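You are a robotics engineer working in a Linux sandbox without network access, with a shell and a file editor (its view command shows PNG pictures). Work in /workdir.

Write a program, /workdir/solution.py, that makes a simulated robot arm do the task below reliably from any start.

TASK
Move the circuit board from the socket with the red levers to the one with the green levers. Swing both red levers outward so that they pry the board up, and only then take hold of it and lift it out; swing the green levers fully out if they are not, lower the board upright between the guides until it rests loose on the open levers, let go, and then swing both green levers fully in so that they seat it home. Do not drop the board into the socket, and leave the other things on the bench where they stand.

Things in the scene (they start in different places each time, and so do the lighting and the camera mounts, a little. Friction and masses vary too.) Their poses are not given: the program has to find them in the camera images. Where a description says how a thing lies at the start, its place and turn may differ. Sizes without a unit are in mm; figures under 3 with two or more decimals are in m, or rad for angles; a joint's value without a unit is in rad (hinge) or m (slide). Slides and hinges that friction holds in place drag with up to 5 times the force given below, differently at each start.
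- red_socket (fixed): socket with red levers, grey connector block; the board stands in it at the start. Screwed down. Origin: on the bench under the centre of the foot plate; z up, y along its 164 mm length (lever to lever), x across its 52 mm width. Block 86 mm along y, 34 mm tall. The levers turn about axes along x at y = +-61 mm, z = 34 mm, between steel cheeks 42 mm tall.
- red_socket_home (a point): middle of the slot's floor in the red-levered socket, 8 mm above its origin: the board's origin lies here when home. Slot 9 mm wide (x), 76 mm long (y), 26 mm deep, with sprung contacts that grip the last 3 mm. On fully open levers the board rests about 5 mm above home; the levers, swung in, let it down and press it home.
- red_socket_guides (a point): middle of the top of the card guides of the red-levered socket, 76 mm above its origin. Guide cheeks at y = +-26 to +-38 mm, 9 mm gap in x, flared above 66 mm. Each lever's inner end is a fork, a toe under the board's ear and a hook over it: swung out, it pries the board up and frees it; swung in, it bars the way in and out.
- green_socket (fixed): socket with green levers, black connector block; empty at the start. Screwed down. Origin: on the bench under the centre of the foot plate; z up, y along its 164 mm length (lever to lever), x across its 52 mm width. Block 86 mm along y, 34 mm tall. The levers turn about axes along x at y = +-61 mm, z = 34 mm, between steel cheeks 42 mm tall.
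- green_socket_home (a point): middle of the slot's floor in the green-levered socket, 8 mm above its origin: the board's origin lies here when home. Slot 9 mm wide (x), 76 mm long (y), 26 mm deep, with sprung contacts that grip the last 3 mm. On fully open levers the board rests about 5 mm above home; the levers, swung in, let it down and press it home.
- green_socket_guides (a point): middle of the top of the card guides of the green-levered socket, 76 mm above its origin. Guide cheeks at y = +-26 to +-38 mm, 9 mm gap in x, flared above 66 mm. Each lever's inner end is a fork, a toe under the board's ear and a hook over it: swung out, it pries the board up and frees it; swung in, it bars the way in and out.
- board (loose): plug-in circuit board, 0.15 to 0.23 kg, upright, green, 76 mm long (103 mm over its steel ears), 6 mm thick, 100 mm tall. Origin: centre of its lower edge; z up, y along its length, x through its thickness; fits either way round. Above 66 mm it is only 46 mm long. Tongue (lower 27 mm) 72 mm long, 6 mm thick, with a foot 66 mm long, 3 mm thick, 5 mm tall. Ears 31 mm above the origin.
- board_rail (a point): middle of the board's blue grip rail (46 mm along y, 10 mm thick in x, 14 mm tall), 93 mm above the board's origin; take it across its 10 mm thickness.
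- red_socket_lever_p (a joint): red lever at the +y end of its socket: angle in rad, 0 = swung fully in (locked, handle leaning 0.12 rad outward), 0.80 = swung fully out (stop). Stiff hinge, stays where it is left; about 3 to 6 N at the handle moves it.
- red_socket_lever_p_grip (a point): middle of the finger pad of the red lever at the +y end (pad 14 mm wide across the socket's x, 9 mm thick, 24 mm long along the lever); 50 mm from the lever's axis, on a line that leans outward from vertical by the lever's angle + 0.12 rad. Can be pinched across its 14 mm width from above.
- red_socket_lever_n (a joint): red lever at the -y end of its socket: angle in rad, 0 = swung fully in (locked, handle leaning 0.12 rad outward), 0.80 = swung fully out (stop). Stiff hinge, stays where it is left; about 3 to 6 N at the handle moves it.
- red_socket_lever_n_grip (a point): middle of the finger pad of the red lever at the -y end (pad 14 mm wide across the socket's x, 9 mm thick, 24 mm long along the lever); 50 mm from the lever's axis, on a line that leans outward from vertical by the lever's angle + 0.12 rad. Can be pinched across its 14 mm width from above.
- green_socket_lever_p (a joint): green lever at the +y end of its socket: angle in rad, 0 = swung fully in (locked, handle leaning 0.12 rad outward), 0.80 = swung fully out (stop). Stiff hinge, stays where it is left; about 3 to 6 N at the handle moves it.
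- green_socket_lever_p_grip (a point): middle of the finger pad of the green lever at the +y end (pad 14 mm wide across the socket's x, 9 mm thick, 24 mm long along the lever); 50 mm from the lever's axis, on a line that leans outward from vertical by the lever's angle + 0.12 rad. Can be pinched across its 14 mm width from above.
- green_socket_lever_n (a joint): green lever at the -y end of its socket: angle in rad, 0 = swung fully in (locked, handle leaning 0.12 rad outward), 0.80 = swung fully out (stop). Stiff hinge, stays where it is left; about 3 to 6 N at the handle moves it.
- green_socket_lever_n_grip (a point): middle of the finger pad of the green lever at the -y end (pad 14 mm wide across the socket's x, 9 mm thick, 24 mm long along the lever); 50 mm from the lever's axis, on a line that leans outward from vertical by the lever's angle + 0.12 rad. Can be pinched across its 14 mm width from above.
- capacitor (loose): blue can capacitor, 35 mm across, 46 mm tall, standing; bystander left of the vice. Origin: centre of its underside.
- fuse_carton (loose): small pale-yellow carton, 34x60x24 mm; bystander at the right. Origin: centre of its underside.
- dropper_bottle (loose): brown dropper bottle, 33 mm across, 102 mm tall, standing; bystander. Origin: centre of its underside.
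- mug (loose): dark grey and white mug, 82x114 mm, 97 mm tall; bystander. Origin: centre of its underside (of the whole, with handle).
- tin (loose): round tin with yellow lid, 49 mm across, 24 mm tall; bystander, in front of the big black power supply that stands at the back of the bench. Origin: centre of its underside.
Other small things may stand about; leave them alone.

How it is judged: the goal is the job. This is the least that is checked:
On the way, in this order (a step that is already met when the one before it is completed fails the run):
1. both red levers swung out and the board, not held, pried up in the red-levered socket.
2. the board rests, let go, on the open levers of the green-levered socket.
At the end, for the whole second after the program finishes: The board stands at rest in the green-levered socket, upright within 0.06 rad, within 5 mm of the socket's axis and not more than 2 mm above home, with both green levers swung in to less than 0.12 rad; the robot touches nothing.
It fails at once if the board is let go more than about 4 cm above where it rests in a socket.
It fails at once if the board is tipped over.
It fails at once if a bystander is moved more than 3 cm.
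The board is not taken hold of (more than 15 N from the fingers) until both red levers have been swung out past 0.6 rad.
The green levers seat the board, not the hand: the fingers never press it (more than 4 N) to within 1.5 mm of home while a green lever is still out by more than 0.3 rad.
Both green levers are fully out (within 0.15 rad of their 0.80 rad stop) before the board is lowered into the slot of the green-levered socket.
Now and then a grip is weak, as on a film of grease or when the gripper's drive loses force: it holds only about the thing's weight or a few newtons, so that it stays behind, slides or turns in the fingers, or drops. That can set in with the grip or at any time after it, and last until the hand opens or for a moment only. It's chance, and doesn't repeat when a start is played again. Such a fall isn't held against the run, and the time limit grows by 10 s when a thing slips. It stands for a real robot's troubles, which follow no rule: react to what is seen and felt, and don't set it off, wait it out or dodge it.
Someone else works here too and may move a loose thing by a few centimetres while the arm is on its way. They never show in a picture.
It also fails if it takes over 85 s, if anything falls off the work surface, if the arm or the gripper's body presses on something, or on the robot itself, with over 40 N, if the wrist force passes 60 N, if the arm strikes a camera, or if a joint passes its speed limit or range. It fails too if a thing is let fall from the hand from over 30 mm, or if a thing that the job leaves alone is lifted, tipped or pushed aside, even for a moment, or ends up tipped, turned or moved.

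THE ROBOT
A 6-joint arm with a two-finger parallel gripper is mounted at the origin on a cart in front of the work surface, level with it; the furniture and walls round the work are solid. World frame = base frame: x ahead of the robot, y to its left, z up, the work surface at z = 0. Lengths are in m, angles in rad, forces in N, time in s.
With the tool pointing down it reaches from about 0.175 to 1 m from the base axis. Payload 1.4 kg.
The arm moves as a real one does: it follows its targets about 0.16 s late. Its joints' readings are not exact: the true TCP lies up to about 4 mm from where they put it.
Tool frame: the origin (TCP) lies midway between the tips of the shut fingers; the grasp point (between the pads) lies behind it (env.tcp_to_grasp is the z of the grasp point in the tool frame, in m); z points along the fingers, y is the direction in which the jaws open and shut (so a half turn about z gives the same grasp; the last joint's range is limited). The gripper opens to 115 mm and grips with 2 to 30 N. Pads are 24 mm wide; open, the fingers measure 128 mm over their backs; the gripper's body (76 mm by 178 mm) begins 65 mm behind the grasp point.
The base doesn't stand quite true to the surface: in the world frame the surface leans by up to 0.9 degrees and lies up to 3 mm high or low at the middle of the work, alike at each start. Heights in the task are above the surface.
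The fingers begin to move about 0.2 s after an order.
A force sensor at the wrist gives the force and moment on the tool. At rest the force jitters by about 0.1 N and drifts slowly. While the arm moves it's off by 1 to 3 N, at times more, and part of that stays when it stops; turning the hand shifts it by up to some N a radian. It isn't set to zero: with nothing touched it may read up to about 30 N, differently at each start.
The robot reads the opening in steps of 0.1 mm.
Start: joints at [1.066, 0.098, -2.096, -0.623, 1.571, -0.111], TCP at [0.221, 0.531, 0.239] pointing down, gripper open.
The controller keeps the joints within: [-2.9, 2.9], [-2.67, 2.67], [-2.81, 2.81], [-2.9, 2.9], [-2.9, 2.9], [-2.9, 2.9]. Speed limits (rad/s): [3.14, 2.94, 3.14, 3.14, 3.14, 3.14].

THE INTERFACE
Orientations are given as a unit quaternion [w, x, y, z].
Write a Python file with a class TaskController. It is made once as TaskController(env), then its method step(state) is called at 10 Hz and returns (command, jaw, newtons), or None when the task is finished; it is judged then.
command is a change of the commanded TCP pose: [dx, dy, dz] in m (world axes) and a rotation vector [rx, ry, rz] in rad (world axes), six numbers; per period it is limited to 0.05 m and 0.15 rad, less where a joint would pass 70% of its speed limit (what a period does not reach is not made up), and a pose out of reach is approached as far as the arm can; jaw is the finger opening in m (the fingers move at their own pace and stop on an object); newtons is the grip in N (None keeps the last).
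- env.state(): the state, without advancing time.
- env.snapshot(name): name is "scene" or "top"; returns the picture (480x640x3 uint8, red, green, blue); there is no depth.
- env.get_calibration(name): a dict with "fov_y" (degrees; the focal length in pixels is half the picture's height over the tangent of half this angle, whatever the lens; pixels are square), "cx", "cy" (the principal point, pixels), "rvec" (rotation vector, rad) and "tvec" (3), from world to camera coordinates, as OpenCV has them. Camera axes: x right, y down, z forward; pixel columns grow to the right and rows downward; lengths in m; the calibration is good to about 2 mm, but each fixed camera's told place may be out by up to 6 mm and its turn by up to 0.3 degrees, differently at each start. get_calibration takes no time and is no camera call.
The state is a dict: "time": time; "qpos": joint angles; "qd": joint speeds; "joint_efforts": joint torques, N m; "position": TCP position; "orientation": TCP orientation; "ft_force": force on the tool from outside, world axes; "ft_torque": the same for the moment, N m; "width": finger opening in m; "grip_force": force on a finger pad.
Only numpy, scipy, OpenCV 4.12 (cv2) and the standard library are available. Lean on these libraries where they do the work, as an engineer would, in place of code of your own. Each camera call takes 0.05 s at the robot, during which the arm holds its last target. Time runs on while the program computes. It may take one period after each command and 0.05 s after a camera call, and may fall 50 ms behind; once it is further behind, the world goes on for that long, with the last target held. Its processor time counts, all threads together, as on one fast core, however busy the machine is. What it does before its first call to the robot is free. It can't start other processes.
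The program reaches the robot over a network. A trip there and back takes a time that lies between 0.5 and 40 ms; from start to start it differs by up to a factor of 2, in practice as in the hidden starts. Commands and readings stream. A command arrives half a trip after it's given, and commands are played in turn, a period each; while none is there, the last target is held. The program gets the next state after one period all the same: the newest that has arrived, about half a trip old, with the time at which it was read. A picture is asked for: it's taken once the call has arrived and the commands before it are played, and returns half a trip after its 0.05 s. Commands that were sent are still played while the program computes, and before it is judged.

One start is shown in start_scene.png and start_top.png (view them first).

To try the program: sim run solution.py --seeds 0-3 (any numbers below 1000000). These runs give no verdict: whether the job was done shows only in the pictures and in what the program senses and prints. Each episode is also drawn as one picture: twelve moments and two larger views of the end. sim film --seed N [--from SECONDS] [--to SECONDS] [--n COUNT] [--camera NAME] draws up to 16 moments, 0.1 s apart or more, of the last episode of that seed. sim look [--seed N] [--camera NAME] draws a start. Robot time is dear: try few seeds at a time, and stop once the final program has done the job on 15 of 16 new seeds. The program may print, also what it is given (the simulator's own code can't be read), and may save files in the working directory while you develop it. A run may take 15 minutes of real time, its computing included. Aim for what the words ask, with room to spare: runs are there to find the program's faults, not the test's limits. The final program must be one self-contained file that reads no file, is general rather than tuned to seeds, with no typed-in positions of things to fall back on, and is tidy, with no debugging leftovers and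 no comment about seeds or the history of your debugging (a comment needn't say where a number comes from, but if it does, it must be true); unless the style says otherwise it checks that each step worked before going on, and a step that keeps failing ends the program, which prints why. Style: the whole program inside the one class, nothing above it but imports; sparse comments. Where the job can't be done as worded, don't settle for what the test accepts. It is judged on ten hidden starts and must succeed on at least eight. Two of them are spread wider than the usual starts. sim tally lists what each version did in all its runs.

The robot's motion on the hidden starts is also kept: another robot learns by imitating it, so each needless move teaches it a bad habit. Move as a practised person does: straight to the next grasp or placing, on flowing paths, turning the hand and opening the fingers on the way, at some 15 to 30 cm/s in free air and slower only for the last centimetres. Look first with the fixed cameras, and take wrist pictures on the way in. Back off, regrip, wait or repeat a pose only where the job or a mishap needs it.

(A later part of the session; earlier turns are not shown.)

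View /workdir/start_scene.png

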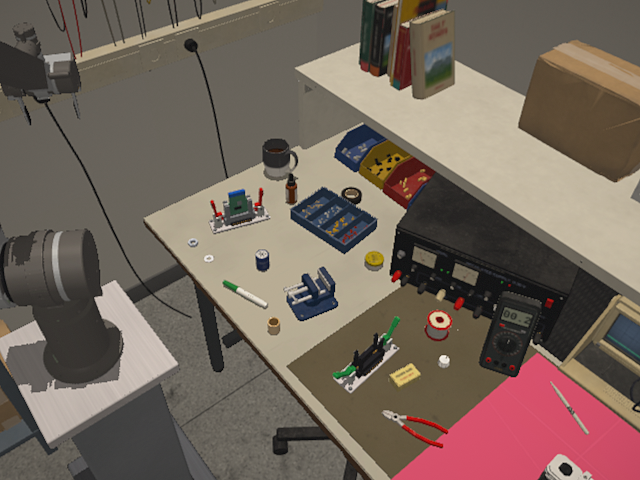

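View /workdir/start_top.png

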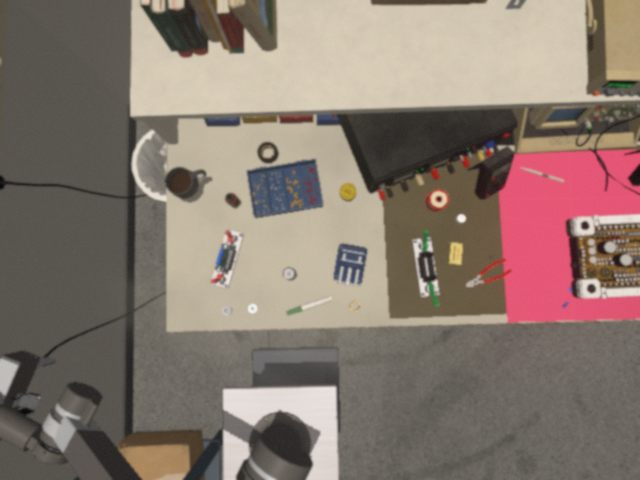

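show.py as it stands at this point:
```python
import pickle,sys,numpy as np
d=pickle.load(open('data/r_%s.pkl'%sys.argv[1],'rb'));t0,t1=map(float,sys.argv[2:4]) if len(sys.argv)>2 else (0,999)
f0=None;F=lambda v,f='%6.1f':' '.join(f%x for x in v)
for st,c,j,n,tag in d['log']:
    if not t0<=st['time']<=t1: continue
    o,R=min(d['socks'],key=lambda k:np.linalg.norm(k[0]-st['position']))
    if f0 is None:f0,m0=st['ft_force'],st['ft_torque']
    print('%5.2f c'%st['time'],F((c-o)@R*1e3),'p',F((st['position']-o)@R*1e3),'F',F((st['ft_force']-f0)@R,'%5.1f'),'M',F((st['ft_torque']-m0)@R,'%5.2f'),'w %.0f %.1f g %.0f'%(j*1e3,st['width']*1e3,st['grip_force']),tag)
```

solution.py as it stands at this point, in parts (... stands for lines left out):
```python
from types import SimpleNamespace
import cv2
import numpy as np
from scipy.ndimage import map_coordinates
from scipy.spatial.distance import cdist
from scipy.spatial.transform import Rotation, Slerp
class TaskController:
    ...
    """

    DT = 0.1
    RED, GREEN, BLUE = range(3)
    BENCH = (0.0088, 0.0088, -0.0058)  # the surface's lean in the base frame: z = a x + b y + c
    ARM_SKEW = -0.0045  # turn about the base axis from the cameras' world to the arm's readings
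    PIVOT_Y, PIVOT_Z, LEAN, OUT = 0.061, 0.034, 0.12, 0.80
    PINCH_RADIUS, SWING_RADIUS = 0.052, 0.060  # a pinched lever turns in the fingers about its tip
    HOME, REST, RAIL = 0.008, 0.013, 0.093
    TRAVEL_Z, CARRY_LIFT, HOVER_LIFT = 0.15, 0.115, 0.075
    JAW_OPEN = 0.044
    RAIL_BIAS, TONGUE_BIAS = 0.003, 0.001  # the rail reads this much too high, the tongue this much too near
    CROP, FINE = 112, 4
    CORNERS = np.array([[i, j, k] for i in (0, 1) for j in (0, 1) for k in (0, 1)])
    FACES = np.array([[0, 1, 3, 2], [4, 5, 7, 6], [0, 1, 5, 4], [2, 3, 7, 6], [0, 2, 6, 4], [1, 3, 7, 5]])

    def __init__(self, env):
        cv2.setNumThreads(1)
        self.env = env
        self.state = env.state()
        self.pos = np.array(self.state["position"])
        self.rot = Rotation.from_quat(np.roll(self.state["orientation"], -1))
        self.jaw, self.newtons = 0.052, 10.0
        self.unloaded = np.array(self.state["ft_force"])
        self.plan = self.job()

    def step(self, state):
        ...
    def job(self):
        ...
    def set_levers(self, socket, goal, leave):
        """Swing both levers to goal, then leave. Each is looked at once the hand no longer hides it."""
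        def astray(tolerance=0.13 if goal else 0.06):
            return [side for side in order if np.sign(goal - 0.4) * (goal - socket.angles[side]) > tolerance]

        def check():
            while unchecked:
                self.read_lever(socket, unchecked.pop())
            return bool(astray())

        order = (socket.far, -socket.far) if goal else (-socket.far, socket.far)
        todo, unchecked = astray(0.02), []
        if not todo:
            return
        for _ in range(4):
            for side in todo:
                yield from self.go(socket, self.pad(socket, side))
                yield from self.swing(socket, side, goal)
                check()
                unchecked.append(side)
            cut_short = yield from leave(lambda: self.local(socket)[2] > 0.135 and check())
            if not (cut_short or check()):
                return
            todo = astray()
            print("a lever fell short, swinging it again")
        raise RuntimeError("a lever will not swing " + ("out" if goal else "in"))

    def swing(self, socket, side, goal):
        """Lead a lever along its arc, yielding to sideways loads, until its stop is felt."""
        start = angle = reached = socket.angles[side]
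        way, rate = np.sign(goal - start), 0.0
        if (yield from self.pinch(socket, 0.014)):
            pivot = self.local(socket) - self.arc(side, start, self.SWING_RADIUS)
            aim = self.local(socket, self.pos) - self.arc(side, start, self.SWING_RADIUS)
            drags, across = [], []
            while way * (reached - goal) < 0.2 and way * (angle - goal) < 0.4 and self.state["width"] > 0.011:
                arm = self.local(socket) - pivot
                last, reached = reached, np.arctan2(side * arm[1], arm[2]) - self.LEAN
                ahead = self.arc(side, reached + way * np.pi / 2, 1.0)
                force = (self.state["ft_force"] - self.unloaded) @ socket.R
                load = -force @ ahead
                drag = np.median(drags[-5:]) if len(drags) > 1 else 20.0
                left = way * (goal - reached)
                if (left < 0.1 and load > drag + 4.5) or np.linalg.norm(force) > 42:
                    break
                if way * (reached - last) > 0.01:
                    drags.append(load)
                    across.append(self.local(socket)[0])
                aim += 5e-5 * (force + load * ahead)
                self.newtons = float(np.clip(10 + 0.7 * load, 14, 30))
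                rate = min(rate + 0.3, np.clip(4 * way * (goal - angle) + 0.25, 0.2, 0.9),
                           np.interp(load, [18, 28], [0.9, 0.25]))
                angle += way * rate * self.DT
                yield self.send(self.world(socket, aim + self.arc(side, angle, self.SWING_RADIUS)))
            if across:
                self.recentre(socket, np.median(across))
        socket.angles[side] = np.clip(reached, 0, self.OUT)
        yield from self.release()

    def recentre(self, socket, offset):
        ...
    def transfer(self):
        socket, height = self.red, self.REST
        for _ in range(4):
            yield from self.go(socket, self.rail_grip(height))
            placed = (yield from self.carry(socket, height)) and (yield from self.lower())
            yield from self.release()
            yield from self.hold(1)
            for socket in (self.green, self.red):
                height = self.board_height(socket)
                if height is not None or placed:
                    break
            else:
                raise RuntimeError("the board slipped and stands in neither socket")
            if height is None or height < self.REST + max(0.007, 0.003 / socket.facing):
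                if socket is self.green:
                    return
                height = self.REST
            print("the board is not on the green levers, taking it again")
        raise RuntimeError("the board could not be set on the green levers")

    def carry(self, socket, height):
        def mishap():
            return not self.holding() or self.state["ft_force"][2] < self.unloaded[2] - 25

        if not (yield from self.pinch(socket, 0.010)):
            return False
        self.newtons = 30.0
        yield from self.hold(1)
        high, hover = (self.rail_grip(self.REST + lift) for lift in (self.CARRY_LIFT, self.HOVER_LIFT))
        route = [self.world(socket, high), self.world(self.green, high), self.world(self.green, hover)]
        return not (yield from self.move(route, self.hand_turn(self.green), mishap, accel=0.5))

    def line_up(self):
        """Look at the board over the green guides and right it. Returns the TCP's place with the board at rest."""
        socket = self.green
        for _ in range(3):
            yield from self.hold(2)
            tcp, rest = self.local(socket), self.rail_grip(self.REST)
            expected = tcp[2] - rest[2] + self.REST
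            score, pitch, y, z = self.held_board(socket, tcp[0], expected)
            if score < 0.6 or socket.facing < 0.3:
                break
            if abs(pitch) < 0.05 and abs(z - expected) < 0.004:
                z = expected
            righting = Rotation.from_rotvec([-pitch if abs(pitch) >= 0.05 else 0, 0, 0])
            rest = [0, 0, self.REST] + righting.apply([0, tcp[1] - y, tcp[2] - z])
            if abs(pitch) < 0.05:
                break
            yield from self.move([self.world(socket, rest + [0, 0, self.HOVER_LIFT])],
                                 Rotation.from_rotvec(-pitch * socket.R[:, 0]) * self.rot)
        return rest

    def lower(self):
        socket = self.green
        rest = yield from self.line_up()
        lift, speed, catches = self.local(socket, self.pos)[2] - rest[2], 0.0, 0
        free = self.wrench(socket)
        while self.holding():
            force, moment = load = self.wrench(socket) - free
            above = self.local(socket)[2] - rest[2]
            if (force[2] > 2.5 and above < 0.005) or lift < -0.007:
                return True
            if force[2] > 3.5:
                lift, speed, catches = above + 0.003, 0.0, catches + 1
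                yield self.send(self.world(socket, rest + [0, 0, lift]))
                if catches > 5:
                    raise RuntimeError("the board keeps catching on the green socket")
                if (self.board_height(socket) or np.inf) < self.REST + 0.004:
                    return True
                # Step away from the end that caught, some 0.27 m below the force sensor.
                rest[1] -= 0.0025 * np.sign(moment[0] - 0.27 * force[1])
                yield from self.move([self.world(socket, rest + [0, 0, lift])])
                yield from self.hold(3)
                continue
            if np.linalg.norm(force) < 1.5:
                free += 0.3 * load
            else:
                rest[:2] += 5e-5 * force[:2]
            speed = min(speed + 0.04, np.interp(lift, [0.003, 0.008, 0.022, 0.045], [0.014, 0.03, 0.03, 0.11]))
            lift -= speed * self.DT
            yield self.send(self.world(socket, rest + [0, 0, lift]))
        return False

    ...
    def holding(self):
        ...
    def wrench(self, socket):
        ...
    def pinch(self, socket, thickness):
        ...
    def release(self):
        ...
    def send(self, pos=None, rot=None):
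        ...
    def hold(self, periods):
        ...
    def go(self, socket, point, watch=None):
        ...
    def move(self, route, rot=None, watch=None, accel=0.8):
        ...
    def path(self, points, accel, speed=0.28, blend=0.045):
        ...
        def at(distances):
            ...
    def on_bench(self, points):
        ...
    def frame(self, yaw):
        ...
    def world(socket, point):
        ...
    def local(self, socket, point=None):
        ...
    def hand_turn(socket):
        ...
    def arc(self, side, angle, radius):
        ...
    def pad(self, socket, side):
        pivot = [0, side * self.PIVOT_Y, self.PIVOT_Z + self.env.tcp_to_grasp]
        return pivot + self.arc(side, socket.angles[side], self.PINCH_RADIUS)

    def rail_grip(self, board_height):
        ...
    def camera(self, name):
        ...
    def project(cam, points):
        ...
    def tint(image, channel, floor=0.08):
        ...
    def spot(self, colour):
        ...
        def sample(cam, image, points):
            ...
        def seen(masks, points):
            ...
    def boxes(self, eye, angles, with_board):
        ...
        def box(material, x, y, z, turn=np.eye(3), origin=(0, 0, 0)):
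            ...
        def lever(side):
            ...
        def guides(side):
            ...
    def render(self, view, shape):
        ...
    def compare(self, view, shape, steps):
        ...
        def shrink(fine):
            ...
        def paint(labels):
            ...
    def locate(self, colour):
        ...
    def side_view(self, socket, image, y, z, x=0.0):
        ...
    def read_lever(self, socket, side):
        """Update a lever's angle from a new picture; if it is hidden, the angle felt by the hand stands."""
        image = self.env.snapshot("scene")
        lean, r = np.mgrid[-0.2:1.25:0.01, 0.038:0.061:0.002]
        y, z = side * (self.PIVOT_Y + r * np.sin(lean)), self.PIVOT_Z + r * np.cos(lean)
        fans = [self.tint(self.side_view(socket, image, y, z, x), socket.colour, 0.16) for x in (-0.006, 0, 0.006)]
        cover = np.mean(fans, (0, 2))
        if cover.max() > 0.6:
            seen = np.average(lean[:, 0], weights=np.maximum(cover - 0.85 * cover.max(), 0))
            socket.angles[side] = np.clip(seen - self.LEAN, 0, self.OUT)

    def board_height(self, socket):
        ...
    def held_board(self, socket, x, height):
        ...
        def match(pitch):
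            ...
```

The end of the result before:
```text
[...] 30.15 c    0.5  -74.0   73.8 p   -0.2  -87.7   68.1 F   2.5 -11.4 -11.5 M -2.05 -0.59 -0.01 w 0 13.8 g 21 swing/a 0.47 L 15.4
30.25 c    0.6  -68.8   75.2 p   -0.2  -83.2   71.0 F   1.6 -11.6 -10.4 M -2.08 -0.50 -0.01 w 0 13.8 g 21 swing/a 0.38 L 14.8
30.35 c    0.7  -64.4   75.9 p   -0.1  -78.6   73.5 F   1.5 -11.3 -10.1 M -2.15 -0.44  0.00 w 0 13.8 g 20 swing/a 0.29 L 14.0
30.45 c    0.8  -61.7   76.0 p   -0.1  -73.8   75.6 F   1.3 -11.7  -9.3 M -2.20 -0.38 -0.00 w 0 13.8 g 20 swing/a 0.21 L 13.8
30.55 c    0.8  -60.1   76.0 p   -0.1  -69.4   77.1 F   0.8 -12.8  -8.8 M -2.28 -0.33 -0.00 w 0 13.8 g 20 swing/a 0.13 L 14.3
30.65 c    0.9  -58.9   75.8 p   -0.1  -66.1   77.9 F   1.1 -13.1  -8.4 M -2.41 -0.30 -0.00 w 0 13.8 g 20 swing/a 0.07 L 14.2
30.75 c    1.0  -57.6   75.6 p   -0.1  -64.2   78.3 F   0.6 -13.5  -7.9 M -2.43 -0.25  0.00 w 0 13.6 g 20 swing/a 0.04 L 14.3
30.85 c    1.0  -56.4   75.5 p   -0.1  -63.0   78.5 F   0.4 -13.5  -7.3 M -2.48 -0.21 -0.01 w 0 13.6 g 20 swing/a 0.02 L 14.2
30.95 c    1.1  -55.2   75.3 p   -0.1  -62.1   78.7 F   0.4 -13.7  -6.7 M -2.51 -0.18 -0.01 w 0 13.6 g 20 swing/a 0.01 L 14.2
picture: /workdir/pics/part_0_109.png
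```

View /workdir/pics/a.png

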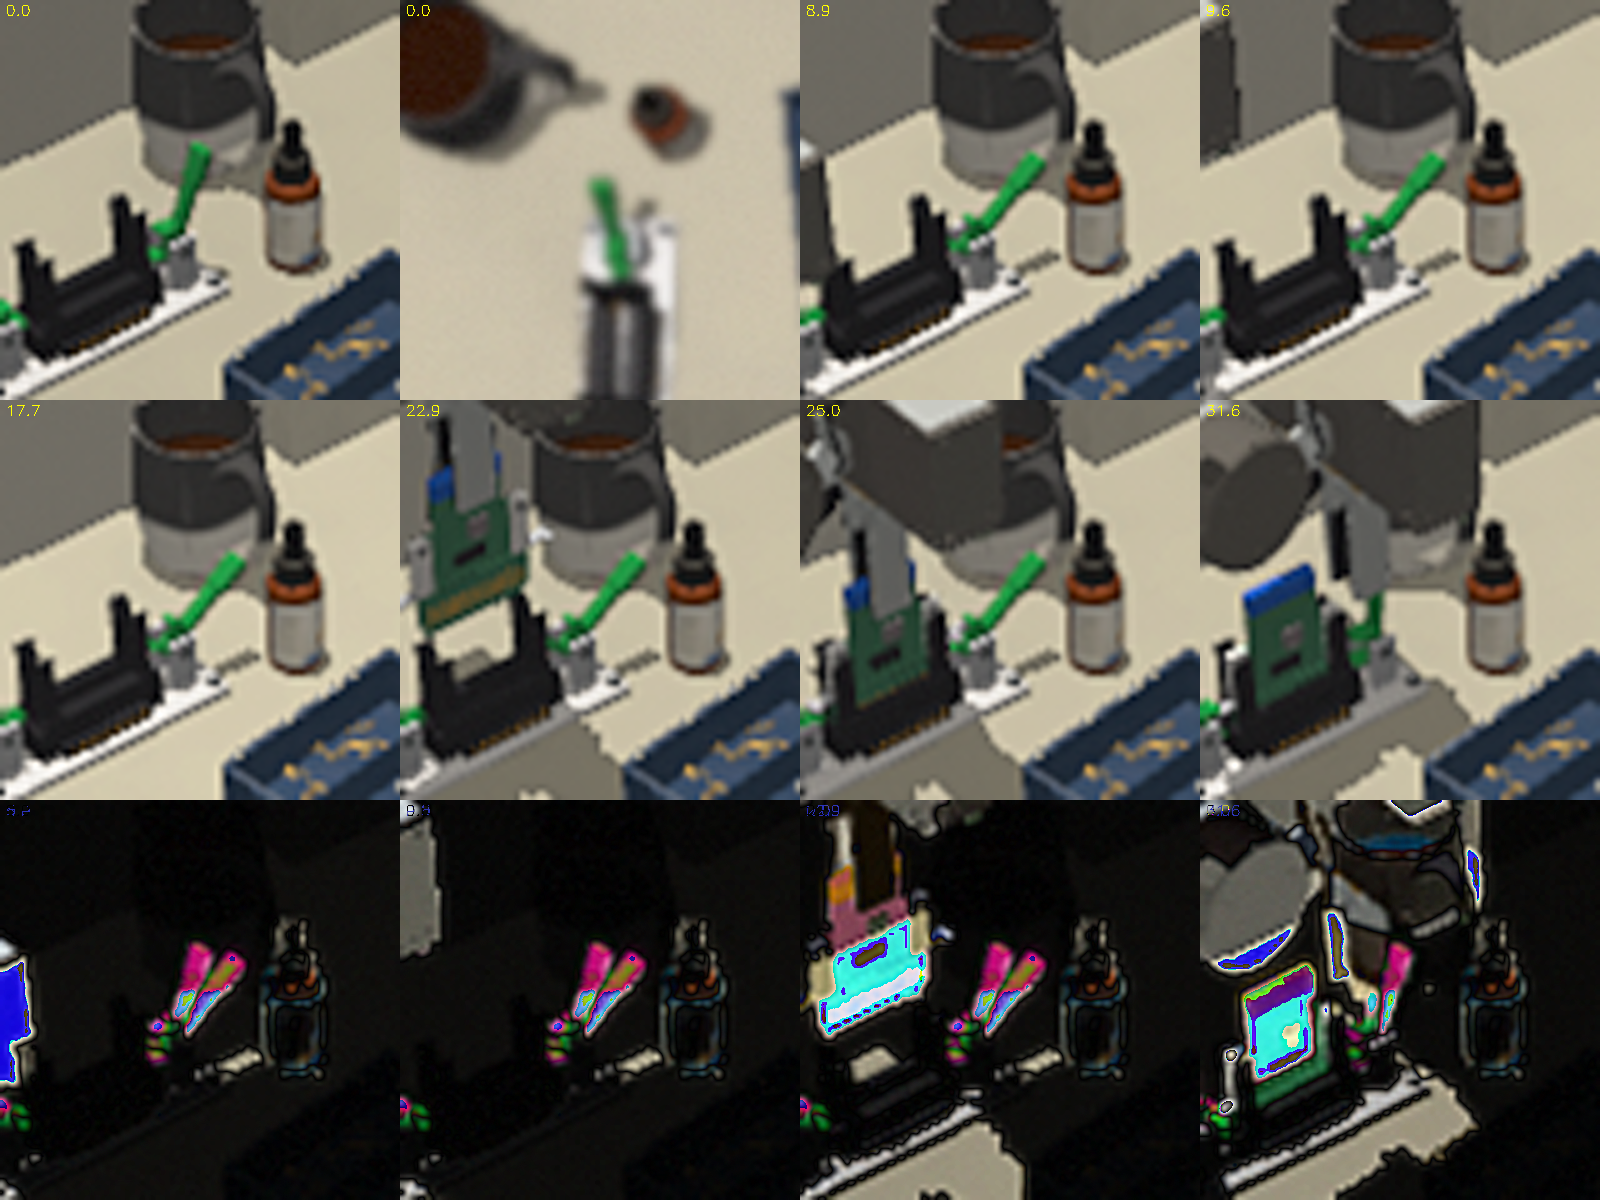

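```bash
cd /workdir; python3 - <<'E'
s=open('solution.py').read()
def rep(a,b):
    global s
    assert s.count(a)==1,a
    s=s.replace(a,b)
rep("    PINCH_RADIUS, SWING_RADIUS = 0.052, 0.060  # a pinched lever turns in the fingers about its tip\n",
    "    TIP_RADIUS = 0.061  # a pinched lever turns in the fingers about its tip\n")
s=s.replace("SWING_RADIUS","TIP_RADIUS")
rep("""        pivot = [0, side * self.PIVOT_Y, self.PIVOT_Z + self.env.tcp_to_grasp]
        return pivot + self.arc(side, socket.angles[side], self.PINCH_RADIUS)
""",'''        """TCP place for pinching a lever: high and inboard on its pad, clear of what stands beside the socket."""
        _, out, up = self.arc(1, socket.angles[side], self.TIP_RADIUS)
        return np.array([0, side * (self.PIVOT_Y + 0.85 * out - 0.001), self.PIVOT_Z + up - 0.011])
''')
rep("JAW_OPEN = 0.044","JAW_FIRST, JAW_OPEN = 0.052, 0.035")
rep("= 0.052, 10.0","= self.JAW_FIRST, 10.0")
rep("(socket.far, -socket.far) if goal else","(socket.far, -socket.far) if socket is self.red else")
rep("np.clip(seen - self.LEAN, 0, self.OUT)","np.clip(1.05 * (seen - self.LEAN), 0, self.OUT)  # reads about 5% low")
rep("""            placed = (yield from self.carry(socket, height)) and (yield from self.lower())
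""","""            placed = yield from self.carry(socket, height)
            if placed:
                rest = yield from self.line_up()
                placed = yield from self.lower(self.green, rest)
""")
i=s.index("    def carry");j=s.index("    def line_up")
s=s[:i]+'''    def carry(self, socket, height):
        """Bring the board over the green guides. If it snags or the grip fades on the way up, set it back."""
        def mishap():
            rising = np.hypot(*self.local(socket, self.pos)[:2]) < 0.002
            trouble = self.state["grip_force"] < 15 or self.state["ft_force"][2] < self.unloaded[2] - 20
            return not self.holding() or (rising and trouble and self.pos[2] >= self.state["position"][2] - 0.002)

        if not (yield from self.pinch(socket, 0.010)):
            return False
        self.newtons = 30.0
        for _ in range(4):
            if self.state["grip_force"] < 20:
                yield self.send()
        high, hover = (self.rail_grip(self.REST + lift) for lift in (self.CARRY_LIFT, self.HOVER_LIFT))
        route = [self.world(self.green, hover)]
        if socket is self.red:
            route = [self.world(socket, high), self.world(self.green, high)] + route
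        if not (yield from self.move(route, self.hand_turn(self.green), mishap, accel=0.5)):
            return True
        yield from self.hold(2)
        yield from self.lower(socket, self.rail_grip(height))
        return False

'''+s[j:]
rep(" and self.pos[2] >= self.state[\"position\"][2] - 0.002)",")")
rep("""    def lower(self):
        socket = self.green
        rest = yield from self.line_up()
""",'''    def lower(self, socket, rest):
        """Lower the board until the levers take its weight. Returns False if it leaves the fingers."""
''')
rep("catching on the green socket","catching on the socket")
rep("""            yield from self.hold(2)
            tcp, rest""","""            yield from self.hold(2)
            tcp, rest""")
open('solution.py','w').write(s)
s=open('dev_tail.py').read()
i=s.index("    def line_up");j=s.index("    def job")
s=s[:i]+'''    def lower(s,k,rest):
        r0=rest.copy();r=yield from super().lower(k,rest)
        s.say('low',r,_r(s.local(k)-r0,1e3,1));return r
'''+s[j:]
open('dev_tail.py','w').write(s)
E
cat > inject.py <<'E'

_B2=TaskController
class TaskController(_B2):
    MODES={'0.57385':'y+4','0.57159':'y-7','0.56688':'leverslip','0.55364':'pitch','0.55632':'slide','0.58127':'dropin'}
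    n=0;k=0
    def line_up(s):
        m=s.MODES.get(s.key)
        r=yield from super().line_up()
        if m and m[0]=='y': r[1]+=float(m[1:])/1000
        return r
    def swing(s,*a):
        s.n+=1;i=0
        for c in super().swing(*a):
            i+=1
            if s.MODES.get(s.key)=='leverslip' and s.n in(2,5,8) and i>9: c=(c[0],c[1],2.)
            yield c
    def carry(s,k,h):
        m=s.MODES.get(s.key);s.k+=1;s.say('MODE',m)
        if m=='pitch' and s.k==1:
            yield s.send(s.pos,Rotation.from_rotvec(.13*k.R[:,0])*s.rot);yield from s.hold(3)
        if m=='slide' and s.k==1:
            yield s.send(s.pos+[0,0,.011]);yield from s.hold(3)
        return (yield from super().carry(k,h))
    def lower(s,k,rest):
        if s.MODES.get(s.key)=='dropin' and s.k==1:
            yield from s.move([s.world(k,rest+[0,.0035,.02])]);yield from s.hold(3);return False
        return (yield from super().lower(k,rest))
E
cat solution.py dev_tail.py inject.py > dev.py; sim run dev.py --seeds 101,115,110,114,113,111,109,103 | grep -v drawn | sed 's/(forces.*limit)//'; sim tally | tail -2
```

```text
seed 101: ran (31.47 s, 0.82 s of it while the program computed)
  peaks : {'wrist_N': 26.88, 'joint_speed': 0.28}
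  printed:
    sock [476.0, -437.0] 0.06 [0.0, 0.0] | sock [549.0, 161.0] -0.1 [0.36, 0.62] | key 0.57385
    x 1.0 | x 0.1 | lev 0.77 0.8 | lev 0.8 0.8 | x -1.5 | x 0.2 | lev 0.8 0.74 | lev 0.8 0.79 | MODE y+4 | held [0.95, 0.03] [2.0, 0.1]
    board seated
    low True [0.3, -1.0, -0.2] | t23.4 h 11.8 | x -0.0 | x -0.0 | lev 0.0 0.0 | lev 0.0 0.0 | t30.1 h 8.0 | T 30.1
seed 115: ran (34.08 s, 0.51 s of it while the program computed)
  peaks : {'wrist_N': 29.15, 'joint_speed': 0.31}
  printed:
    sock [453.0, -435.0] 0.22 [0.0, 0.0] | sock [579.0, 230.0] -0.07 [0.3, 0.57] | key 0.57159
    x 5.0 | x 0.4 | lev 0.78 0.8 | lev 0.79 0.8 | x -2.0 | x 0.0 | lev 0.8 0.74 | lev 0.8 0.79 | MODE y-7 | held [0.94, 0.02] [-0.0, 0.0]
    board seated
    t23.2 h 29.6 | t24.4 h 23.7 | low True [0.2, 4.7, -0.4] | t25.9 h 13.2 | x -0.0 | x -0.0 | lev 0.0 0.0 | lev 0.0 0.0 | t32.7 h 9.7 | T 32.7
seed 110: ran (41.77 s, 0.8 s of it while the program computed)
  peaks : {'wrist_N': 26.67, 'joint_speed': 0.22}
  printed:
    sock [493.0, -373.0] -0.01 [0.01, 0.0] | sock [565.0, 155.0] 0.13 [0.34, 0.64] | key 0.56688
    a lever fell short, swinging it again
    a lever fell short, swinging it again
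    x 2.9 | x 0.7 | lev 0.77 0.79 | lev 0.8 0.55 | x 0.4 | lev 0.79 0.77 | x -1.4 | x -0.0 | lev 0.8 0.76 | lev 0.3 0.15
    the board is not on the green levers, taking it again
    x -0.3 | lev 0.8 0.8 | MODE leverslip | low True [-0.1, -0.5, -5.3] | t25.1 h None | t25.1 h 14.3 | MODE leverslip | held [0.95, 0.03] [2.0, 0.1] | low True [0.2, -0.8, 0.2] | t31.7 h 14.2
    a lever fell short, swinging it again
    board seated
    x -0.2 | x 0.2 | lev 0.0 0.0 | lev 0.46 0.51 | x 0.1 | lev 0.0 0.0 | t40.4 h 9.2 | T 40.4
seed 114: ran (32.13 s, 1.02 s of it while the program computed)
  peaks : {'wrist_N': 28.33, 'joint_speed': 0.37}
  printed:
    sock [522.0, -376.0] 0.13 [0.01, 0.0] | sock [521.0, 211.0] -0.0 [0.16, 0.33] | key 0.55364
    x -0.8 | x 1.1 | lev 0.79 0.8 | lev 0.8 0.8 | x -0.1 | x -0.6 | lev 0.8 0.74 | lev 0.8 0.78 | MODE pitch | held [0.94, -0.13] [-11.8, 2.4]
    board seated
    held [0.95, 0.0] [-3.0, 1.0] | low True [0.3, -1.3, -1.3] | t24.3 h 13.4 | x -0.6 | x 0.5 | lev 0.0 0.0 | lev 0.0 0.0 | t30.8 h 9.2 | T 30.8
seed 113: ran (31.37 s, 0.42 s of it while the program computed)
  peaks : {'wrist_N': 30.94, 'joint_speed': 0.27}
  printed:
    sock [533.0, 132.0] 0.07 [0.02, 0.0] | sock [492.0, -333.0] -0.23 [0.36, 0.52] | key 0.55632
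    x -3.5 | x -0.5 | lev 0.78 0.8 | lev 0.8 0.78 | x 1.3 | x 0.1 | lev 0.8 0.79 | lev 0.8 0.8 | MODE slide | held [0.91, 0.02] [1.2, -12.0]
    board seated
    low True [-0.2, -0.5, -0.3] | t23.5 h 12.6 | x 0.2 | x -0.2 | lev 0.01 0.0 | lev 0.0 0.0 | t30.0 h 7.9 | T 30.0
seed 111: ran (32.84 s, 0.5 s of it while the program computed)
  peaks : {'wrist_N': 29.49, 'joint_speed': 0.3}
  printed:
    sock [503.0, -1.0] 0.1 [0.01, 0.0] | sock [436.0, -380.0] 0.32 [0.16, 0.23] | key 0.58127
    x 3.3 | x 0.1 | lev 0.8 0.8 | lev 0.8 0.75 | x 1.2 | x -0.3 | lev 0.8 0.78 | lev 0.79 0.8 | MODE dropin | held [0.76, 0.0] [1.0, -1.0]
    the board is not on the green levers, taking it again
    board seated
    t22.6 h 35.3 | MODE dropin | low False [0.1, -0.1, 0.6] | t24.0 h 14.8 | x 0.2 | x 0.1 | lev 0.0 0.0 | lev 0.0 0.0 | t31.5 h 9.0 | T 31.5
seed 109: ran (31.7 s, 0.82 s of it while the program computed)
  peaks : {'wrist_N': 30.36, 'joint_speed': 0.22}
  printed:
    sock [515.0, -413.0] -0.12 [0.0, 0.0] | sock [611.0, 156.0] -0.01 [0.26, 0.37] | key 0.57883
    x 5.1 | x 1.0 | lev 0.79 0.8 | lev 0.8 0.8 | x -0.7 | x 0.1 | lev 0.8 0.78 | lev 0.8 0.77 | MODE None | held [0.95, 0.02] [1.0, 0.0]
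    board seated
    low True [0.2, -0.4, -0.4] | t23.8 h 12.3 | x -0.2 | x 0.4 | lev 0.0 0.0 | lev 0.0 0.0 | t30.3 h 8.1 | T 30.3
seed 103: ran (30.91 s, 0.95 s of it while the program computed)
  peaks : {'wrist_N': 26.52, 'joint_speed': 0.22}
  printed:
    sock [533.0, -396.0] 0.25 [0.01, 0.01] | sock [528.0, 104.0] 0.11 [0.56, 0.41] | key 0.58152
    x -1.9 | x -1.0 | lev 0.79 0.8 | lev 0.8 0.8 | x -2.5 | x 0.3 | lev 0.8 0.73 | lev 0.8 0.8 | MODE None | held [0.93, 0.02] [1.0, 1.0]
    board seated
    low True [0.1, -0.5, -0.4] | t23.3 h 12.7 | x 0.1 | x -0.6 | lev 0.02 0.0 | lev 0.0 0.0 | t29.6 h 8.4 | T 29.6
8 run
version 8, dev.py: 8 runs, on seeds 101,103,109-111,113-115; peak wrist force 31 N, highest fall 11 mm, largest shift of a thing to be left alone 0 mm
The program as it stands hasn't run.
```

```bash
cd /workdir; python3 show.py 0.58127 21.7 24.5; python3 show.py 0.56688 23 26.5;python3 show.py 0.57159 22.4 26.3
```

```text
21.77 c   -0.1    1.8  124.7 p   -1.5   -0.5  161.9 F   0.0   0.0   0.0 M  0.00  0.00  0.00 w 0 9.9 g 30 lower/move
21.88 c   -0.1    2.1  115.6 p   -1.0    0.2  148.7 F  -0.0  -0.1  -0.8 M  0.01 -0.00 -0.01 w 0 9.9 g 30 lower/move
21.98 c   -0.1    2.3  112.5 p   -0.0    1.4  132.4 F  -0.1   0.1  -0.4 M  0.01 -0.00 -0.01 w 0 9.9 g 30 lower/move
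22.07 c   -0.1    2.3  112.5 p    0.9    2.3  119.2 F  -0.8   0.3  -1.5 M  0.02  0.21  0.02 w 0 9.9 g 30 lower/hold
22.18 c   -0.1    2.3  112.5 p    0.8    2.6  113.2 F  -0.2   0.4  -1.1 M  0.00  0.06  0.01 w 0 9.9 g 30 lower/hold
22.27 c   -0.1    2.3  112.5 p    0.2    2.3  112.7 F   0.4   0.5  -0.5 M  0.01  0.01  0.01 w 0 9.9 g 30 lower/hold
22.38 c   -0.1    2.2  113.2 p   -0.1    2.2  113.2 F   0.2   0.1  -0.7 M  0.01  0.00 -0.01 w 35 9.9 g 30 transfer/release
22.48 c   -0.1    2.2  113.2 p   -0.3    2.1  113.5 F  -0.0  -0.1  -0.7 M  0.01  0.00 -0.00 w 35 9.9 g 30 transfer/hold
22.57 c   -0.1    1.1  114.0 p   -0.4    2.1  113.9 F   0.1   0.0  -0.6 M  0.01 -0.01 -0.00 w 35 9.9 g 30 go/move
22.73 c   -0.1   -0.0  114.8 p   -0.5    2.0  114.4 F   0.1   0.1   0.9 M  0.01 -0.01 -0.00 w 35 27.1 g 0 go/move
22.82 c   -0.1   -0.0  114.8 p   -0.1    2.0  114.2 F   0.2   0.0   0.9 M  0.01 -0.01 -0.00 w 0 34.1 g 0 carry/pinch
22.93 c   -0.1   -0.0  114.8 p   -0.1    1.1  114.7 F  -0.1  -0.1   0.8 M  0.00 -0.00 -0.00 w 0 34.9 g 0 carry/pinch
23.02 c   -0.1   -0.0  114.8 p   -0.3    0.3  115.4 F  -0.0  -0.3   1.0 M  0.00  0.00 -0.00 w 0 35.0 g 0 carry/pinch
23.12 c   -0.1   -0.0  114.8 p   -0.2    0.0  115.4 F   0.1  -0.0   0.9 M  0.01  0.00  0.00 w 0 25.2 g 0 carry/pinch
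23.23 c   -0.1   -0.0  114.8 p   -0.1   -0.0  115.4 F   0.0   0.0   0.9 M  0.00  0.00 -0.01 w 0 10.0 g 0 carry/carry
23.32 c   -0.1   -0.0  114.8 p   -0.1   -0.1  115.3 F  -0.1   0.0   0.9 M  0.00 -0.01 -0.00 w 0 1.3 g 0 carry/carry
23.43 c   -0.1   -0.0  114.8 p   -0.0   -0.1  115.3 F  -0.1   0.1   1.0 M  0.01 -0.01 -0.00 w 0 0.4 g 0 carry/carry
23.52 c   -0.1   -0.0  114.8 p   -0.0   -0.1  115.3 F   0.1   0.0   0.9 M  0.00 -0.00 -0.00 w 0 0.4 g 0 carry/carry
23.62 c   -0.1   -0.0  114.8 p   -0.0   -0.1  115.3 F   0.0  -0.0   1.0 M  0.00  0.00 -0.00 w 0 0.4 g 0 carry/hold
23.73 c   -0.1   -0.0  114.8 p    0.0   -0.1  115.3 F  -0.0   0.0   0.9 M  0.00  0.00 -0.00 w 0 0.4 g 0 carry/hold
23.82 c   -0.1   -0.0  114.8 p    0.0   -0.1  115.3 F   0.2  -0.0   1.0 M  0.00  0.00 -0.00 w 35 0.4 g 0 transfer/release
23.93 c   -0.1   -0.0  114.8 p   -0.0   -0.1  115.3 F   0.0   0.2   0.7 M  0.00 -0.01 -0.01 w 35 0.4 g 0 transfer/hold
24.02 c   -0.1    3.2  113.0 p    0.0   -0.1  115.3 F  -0.0   0.1   0.8 M  0.01  0.00 -0.00 w 35 0.4 g 0 go/move
24.18 c   -0.1   12.7  107.9 p   -0.0   -0.1  115.3 F  -0.0  -0.0   0.8 M  0.02  0.00 -0.01 w 35 18.9 g 0 go/move
24.28 c   -0.1   28.6   99.3 p   -0.6    1.1  115.2 F  -0.1  -0.7   1.2 M -0.02  0.00 -0.00 w 35 32.1 g 0 go/move
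24.38 c   -0.1   50.6   87.4 p   -1.1    7.8  112.2 F   0.3   0.3   1.2 M -0.03  0.01 -0.01 w 35 34.6 g 0 go/move
24.48 c   -0.1   72.5   75.6 p   -0.7   21.5  104.4 F   0.6  -0.7   1.6 M -0.02 -0.00 -0.01 w 35 34.9 g 0 go/move
23.02 c    0.0    0.0   92.5 p   -1.2   22.0   87.4 F   0.0   0.0   0.0 M  0.00  0.00  0.00 w 35 35.0 g 0 go/move
23.12 c    0.0    0.0   92.5 p   -1.0    8.3   91.6 F   0.2  -0.7   0.2 M  0.00  0.00  0.01 w 0 35.0 g 0 carry/pinch
23.28 c    0.0    0.0   92.5 p    0.1    1.0   92.8 F  -0.0   0.2  -0.3 M  0.02  0.01  0.01 w 0 35.0 g 0 carry/pinch
23.38 c    0.0    0.0   92.5 p    0.5    1.0   92.4 F   0.3   0.3  -0.0 M  0.05  0.01  0.00 w 0 35.0 g 0 carry/pinch
23.48 c    0.0    0.0   92.5 p    0.5    0.9   92.4 F   0.2   0.5  -0.1 M  0.05  0.00  0.01 w 0 26.3 g 0 carry/pinch
23.58 c    0.0    0.0   92.5 p    0.2    0.6   92.8 F   0.1   0.6  -0.2 M  0.04  0.01  0.00 w 0 11.3 g 0 carry/pinch
23.68 c    0.0    0.0   92.5 p    0.1    0.5   92.8 F   0.0   0.7  -0.6 M  0.10  0.04  0.00 w 0 10.0 g 4 carry/carry
23.78 c    0.0    0.0   95.3 p    0.1    0.4   92.8 F  -0.0   0.7  -0.2 M  0.12  0.05  0.01 w 0 9.9 g 30 carry/move
23.88 c    0.0    0.0   95.3 p    0.1    0.3   92.8 F  -0.1   0.7  -0.3 M  0.11  0.05  0.00 w 0 10.0 g 9 carry/hold
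23.98 c    0.0    0.0   95.3 p    0.4    0.4   93.1 F  -0.1   0.5  -1.2 M  0.05  0.06  0.00 w 0 10.0 g 9 carry/hold
24.08 c    0.0   -0.0   93.9 p    0.3    0.2   94.5 F   0.2   0.3  -1.1 M  0.06 -0.02  0.00 w 0 10.0 g 9 lower/lower
24.18 c   -0.0   -0.0   92.5 p    0.3    0.0   95.4 F   0.2   0.6  -1.0 M  0.06 -0.04  0.01 w 0 10.0 g 9 lower/lower
24.28 c    0.0   -0.0   91.1 p    0.2   -0.0   95.4 F   0.4   0.9  -0.7 M  0.11 -0.07  0.01 w 0 10.0 g 9 lower/lower
24.38 c    0.0    0.0   89.7 p   -0.1   -0.4   94.9 F   0.7   0.6   0.7 M  0.08 -0.13  0.01 w 0 10.0 g 9 lower/lower
24.48 c    0.0   -0.0   88.3 p   -0.1   -0.4   93.3 F   0.6   0.3   0.8 M  0.04 -0.09  0.01 w 0 10.0 g 9 lower/lower
24.58 c    0.0   -0.0   86.9 p   -0.1   -0.4   91.5 F   0.4   0.2   1.1 M  0.04 -0.07  0.01 w 0 10.0 g 9 lower/lower
24.68 c    0.1   -0.0   85.5 p   -0.1   -0.4   89.9 F   0.4   0.4   0.6 M  0.04 -0.07  0.01 w 0 10.0 g 9 lower/lower
24.78 c    0.1   -0.0   84.1 p   -0.2   -0.5   88.6 F   0.3   0.5   0.9 M  0.05 -0.07  0.00 w 0 10.0 g 9 lower/lower
24.88 c   -0.1   -0.5   87.2 p   -0.1   -0.5   87.2 F   0.1   0.3   0.9 M  0.03 -0.03  0.01 w 35 9.9 g 9 transfer/release
24.98 c   -0.1   -0.5   87.2 p    0.1   -0.3   85.7 F   0.0   0.3   0.7 M  0.03  0.02  0.01 w 35 9.9 g 9 transfer/hold
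25.08 c   -0.1   -0.3   89.8 p    0.2   -0.1   85.4 F  -0.2   0.3  -0.1 M -0.01  0.07 -0.00 w 35 9.9 g 9 go/move
25.30 c    0.0    0.0   92.5 p    0.5   -0.1   86.9 F   0.3   0.1  -0.4 M  0.04  0.00  0.00 w 35 32.7 g 0 go/move
25.40 c    0.0    0.0   92.5 p    0.6   -0.0   88.2 F   0.2   0.4  -0.2 M  0.04  0.00  0.00 w 0 34.7 g 0 carry/pinch
25.50 c    0.0    0.0   92.5 p    0.5   -0.1   91.1 F   0.5   0.4  -0.2 M  0.05  0.00  0.01 w 0 35.0 g 0 carry/pinch
25.60 c    0.0    0.0   92.5 p    0.2   -0.5   93.4 F   0.1   0.4  -0.1 M  0.04  0.00  0.01 w 0 35.0 g 0 carry/pinch
25.70 c    0.0    0.0   92.5 p    0.2   -0.4   93.5 F   0.2   0.6  -0.5 M  0.05  0.01  0.01 w 0 26.3 g 0 carry/pinch
25.80 c    0.0    0.0   92.5 p    0.3   -0.4   93.5 F   1.0  -0.5  -0.5 M -0.03 -0.08  0.01 w 0 11.3 g 0 carry/pinch
25.90 c    0.0    0.0   92.5 p    0.2   -0.4   93.5 F   0.1   0.4  -0.1 M  0.06  0.02  0.01 w 0 10.0 g 4 carry/carry
26.00 c    0.0    0.0   95.3 p    0.2   -0.4   93.5 F   0.0   0.4  -0.2 M  0.07  0.02  0.01 w 0 9.9 g 30 carry/move
26.10 c   -0.0    0.0  102.1 p    0.3   -0.3   93.5 F   0.1   0.4   0.0 M  0.02  0.05  0.00 w 0 9.9 g 30 carry/move
26.20 c    0.0    0.0  114.1 p    0.6    0.0   93.7 F  -0.0  -0.6  -1.6 M -0.22  0.05  0.01 w 0 9.9 g 30 carry/move
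26.30 c   -0.0   -0.0  130.8 p    1.0    1.0   97.1 F  -1.7   0.9  -2.6 M  0.05  0.41  0.04 w 0 9.9 g 30 carry/move
26.40 c    0.0    0.0  152.1 p    0.8    1.1  106.6 F  -1.3   0.6  -2.9 M  0.07  0.21  0.03 w 0 9.9 g 30 carry/move
26.50 c    0.6   -0.1  172.0 p    0.7    0.7  121.6 F   0.4   0.6  -2.5 M  0.04  0.10  0.01 w 0 9.9 g 30 carry/move
22.43 c    0.0   -6.7  123.9 p    1.1   -7.7  151.6 F   0.0   0.0   0.0 M  0.00  0.00  0.00 w 0 9.9 g 30 lower/lower
22.52 c    0.0   -6.7  117.6 p    0.5   -6.8  139.4 F   0.2   0.5  -0.8 M  0.03 -0.01 -0.00 w 0 9.9 g 30 lower/lower
22.62 c    0.0   -6.7  113.5 p    0.1   -6.2  128.5 F   0.6   0.2  -0.7 M  0.02 -0.00  0.00 w 0 9.9 g 30 lower/lower
22.73 c    0.0   -6.7  110.5 p   -0.0   -6.2  120.5 F   0.1   0.3  -0.4 M  0.02 -0.02 -0.00 w 0 9.9 g 30 lower/lower
22.82 c    0.0   -6.7  107.5 p    0.1   -6.5  115.8 F   0.2   0.2  -0.2 M  0.01 -0.01  0.00 w 0 9.9 g 30 lower/lower
22.93 c    0.0   -6.7  104.5 p    0.2   -6.9  113.0 F   0.1   0.3  -0.2 M  0.01 -0.01 -0.00 w 0 9.9 g 30 lower/lower
23.02 c    0.0   -6.7  101.5 p    0.3   -7.1  110.4 F   0.0   1.2   1.4 M  0.22 -0.00 -0.00 w 0 9.9 g 30 lower/lower
23.12 c    0.0   -6.7  110.8 p    0.4   -7.4  107.8 F  -1.1   6.3  13.0 M  1.18  0.21 -0.02 w 0 9.9 g 30 lower/lower
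23.23 c    0.0   -5.4  110.8 p    1.1   -8.6  107.4 F  -2.2  13.2  25.0 M  2.58  0.54 -0.05 w 0 9.9 g 30 lower/move
23.38 c    0.0   -4.2  110.8 p    0.1   -6.7  108.9 F   0.1   0.5  -0.4 M  0.03  0.00 -0.01 w 0 9.9 g 30 lower/move
23.48 c    0.0   -4.2  110.8 p    0.1   -6.5  110.8 F   0.1   0.4  -0.3 M  0.00 -0.01 -0.00 w 0 9.9 g 30 lower/hold
23.58 c    0.0   -4.2  110.8 p   -0.3   -5.4  111.0 F   0.3   0.6  -0.4 M  0.03 -0.01 -0.00 w 0 9.9 g 30 lower/hold
23.68 c    0.0   -4.2  110.8 p   -0.6   -4.4  110.7 F   0.2   0.7  -0.4 M  0.02 -0.02  0.00 w 0 9.9 g 30 lower/hold
23.78 c    0.0   -4.2  107.8 p   -0.4   -4.3  110.8 F   0.1   0.5  -0.3 M  0.02 -0.01 -0.00 w 0 9.9 g 30 lower/lower
23.88 c    0.0   -4.2  104.8 p   -0.2   -4.2  110.9 F   0.2   0.6  -0.4 M  0.01 -0.01  0.00 w 0 9.9 g 30 lower/lower
23.98 c    0.0   -4.2  101.8 p    0.1   -4.5  110.7 F  -0.3   0.3   0.1 M  0.02 -0.01  0.01 w 0 9.9 g 30 lower/lower
24.08 c    0.0   -4.2   98.8 p    0.3   -4.8  108.3 F   0.3   0.5   0.3 M  0.01 -0.01  0.01 w 0 9.9 g 30 lower/lower
24.18 c    0.0   -4.2   96.3 p    0.2   -4.4  104.3 F   0.4   0.4  -0.6 M  0.02 -0.01  0.00 w 0 9.9 g 30 lower/lower
24.28 c    0.0   -4.2  104.8 p    0.6   -4.9  101.8 F  -1.9  10.9  20.1 M  2.11  0.49 -0.06 w 0 9.9 g 30 lower/lower
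24.38 c    0.0   -2.9  104.8 p    1.3   -5.6  101.4 F  -2.7  13.3  25.2 M  2.56  0.71 -0.09 w 0 9.9 g 30 lower/move
24.54 c    0.0   -1.7  104.8 p    0.4   -3.7  102.5 F   0.4   0.6  -0.4 M  0.04 -0.02 -0.00 w 0 9.9 g 30 lower/move
24.64 c    0.0   -1.7  104.8 p    0.4   -3.6  104.3 F   0.2   0.1  -0.3 M  0.00 -0.01 -0.00 w 0 9.9 g 30 lower/hold
24.74 c    0.0   -1.7  104.8 p   -0.0   -2.5  104.7 F   0.3   0.4  -0.3 M  0.02 -0.01  0.00 w 0 9.9 g 30 lower/hold
24.84 c    0.0   -1.7  104.8 p   -0.2   -1.7  104.7 F   0.2   0.4  -0.2 M  0.02 -0.00 -0.00 w 0 9.9 g 30 lower/hold
24.94 c    0.0   -1.7  101.8 p   -0.1   -1.6  104.9 F   0.1   0.4  -0.2 M  0.02 -0.00 -0.01 w 0 9.9 g 30 lower/lower
25.04 c    0.0   -1.7   98.8 p   -0.0   -1.6  104.9 F   0.1   0.3  -0.0 M  0.02 -0.01 -0.01 w 0 9.9 g 30 lower/lower
25.14 c    0.0   -1.7   96.4 p    0.1   -1.9  104.7 F  -0.0   0.6  -0.2 M  0.02 -0.01  0.00 w 0 9.9 g 30 lower/lower
25.24 c    0.0   -1.7   94.7 p    0.3   -2.3  102.3 F   0.2   0.3   0.4 M  0.01 -0.01 -0.00 w 0 9.9 g 30 lower/lower
25.34 c    0.0   -1.7   93.3 p    0.2   -1.8   98.6 F  -0.2   0.2  -0.0 M  0.02 -0.00 -0.00 w 0 9.9 g 30 lower/lower
25.44 c    0.0   -1.7   91.9 p    0.0   -1.5   95.8 F   0.0   0.3  -0.4 M  0.02 -0.01 -0.01 w 0 9.9 g 30 lower/lower
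25.54 c    0.0   -1.7   90.5 p    0.1   -1.6   94.3 F   0.2   0.5  -0.2 M  0.02 -0.02  0.00 w 0 9.9 g 30 lower/lower
25.64 c    0.0   -1.7   89.1 p    0.2   -1.8   93.2 F   0.0   0.5   0.0 M  0.01 -0.01  0.00 w 0 9.9 g 30 lower/lower
25.74 c    0.2   -2.0   92.1 p    0.2   -2.0   92.1 F  -0.1   1.4   3.4 M  0.14  0.04  0.00 w 35 9.9 g 30 transfer/release
25.84 c    0.2   -2.0   92.1 p    0.6   -2.5   91.8 F  -1.3   6.0  12.6 M  1.10  0.31 -0.02 w 35 9.9 g 30 transfer/hold
25.94 c    0.2    1.2   91.1 p    0.6   -2.4   91.8 F  -1.1   2.3   7.2 M  0.42  0.25 -0.03 w 35 9.9 g 30 go/move
26.10 c    0.2   10.9   88.1 p    0.4   -1.6   91.5 F  -0.2   0.2   1.2 M  0.00 -0.01  0.00 w 35 27.1 g 0 go/move
26.20 c    0.2   27.1   83.1 p    0.5   -0.5   91.6 F   0.1  -0.0   1.3 M -0.02 -0.01 -0.01 w 35 34.1 g 0 go/move
26.30 c    0.1   49.6   76.0 p    0.7    5.6   90.1 F  -0.1  -0.2   1.4 M -0.03 -0.01 -0.01 w 35 34.9 g 0 go/move
```

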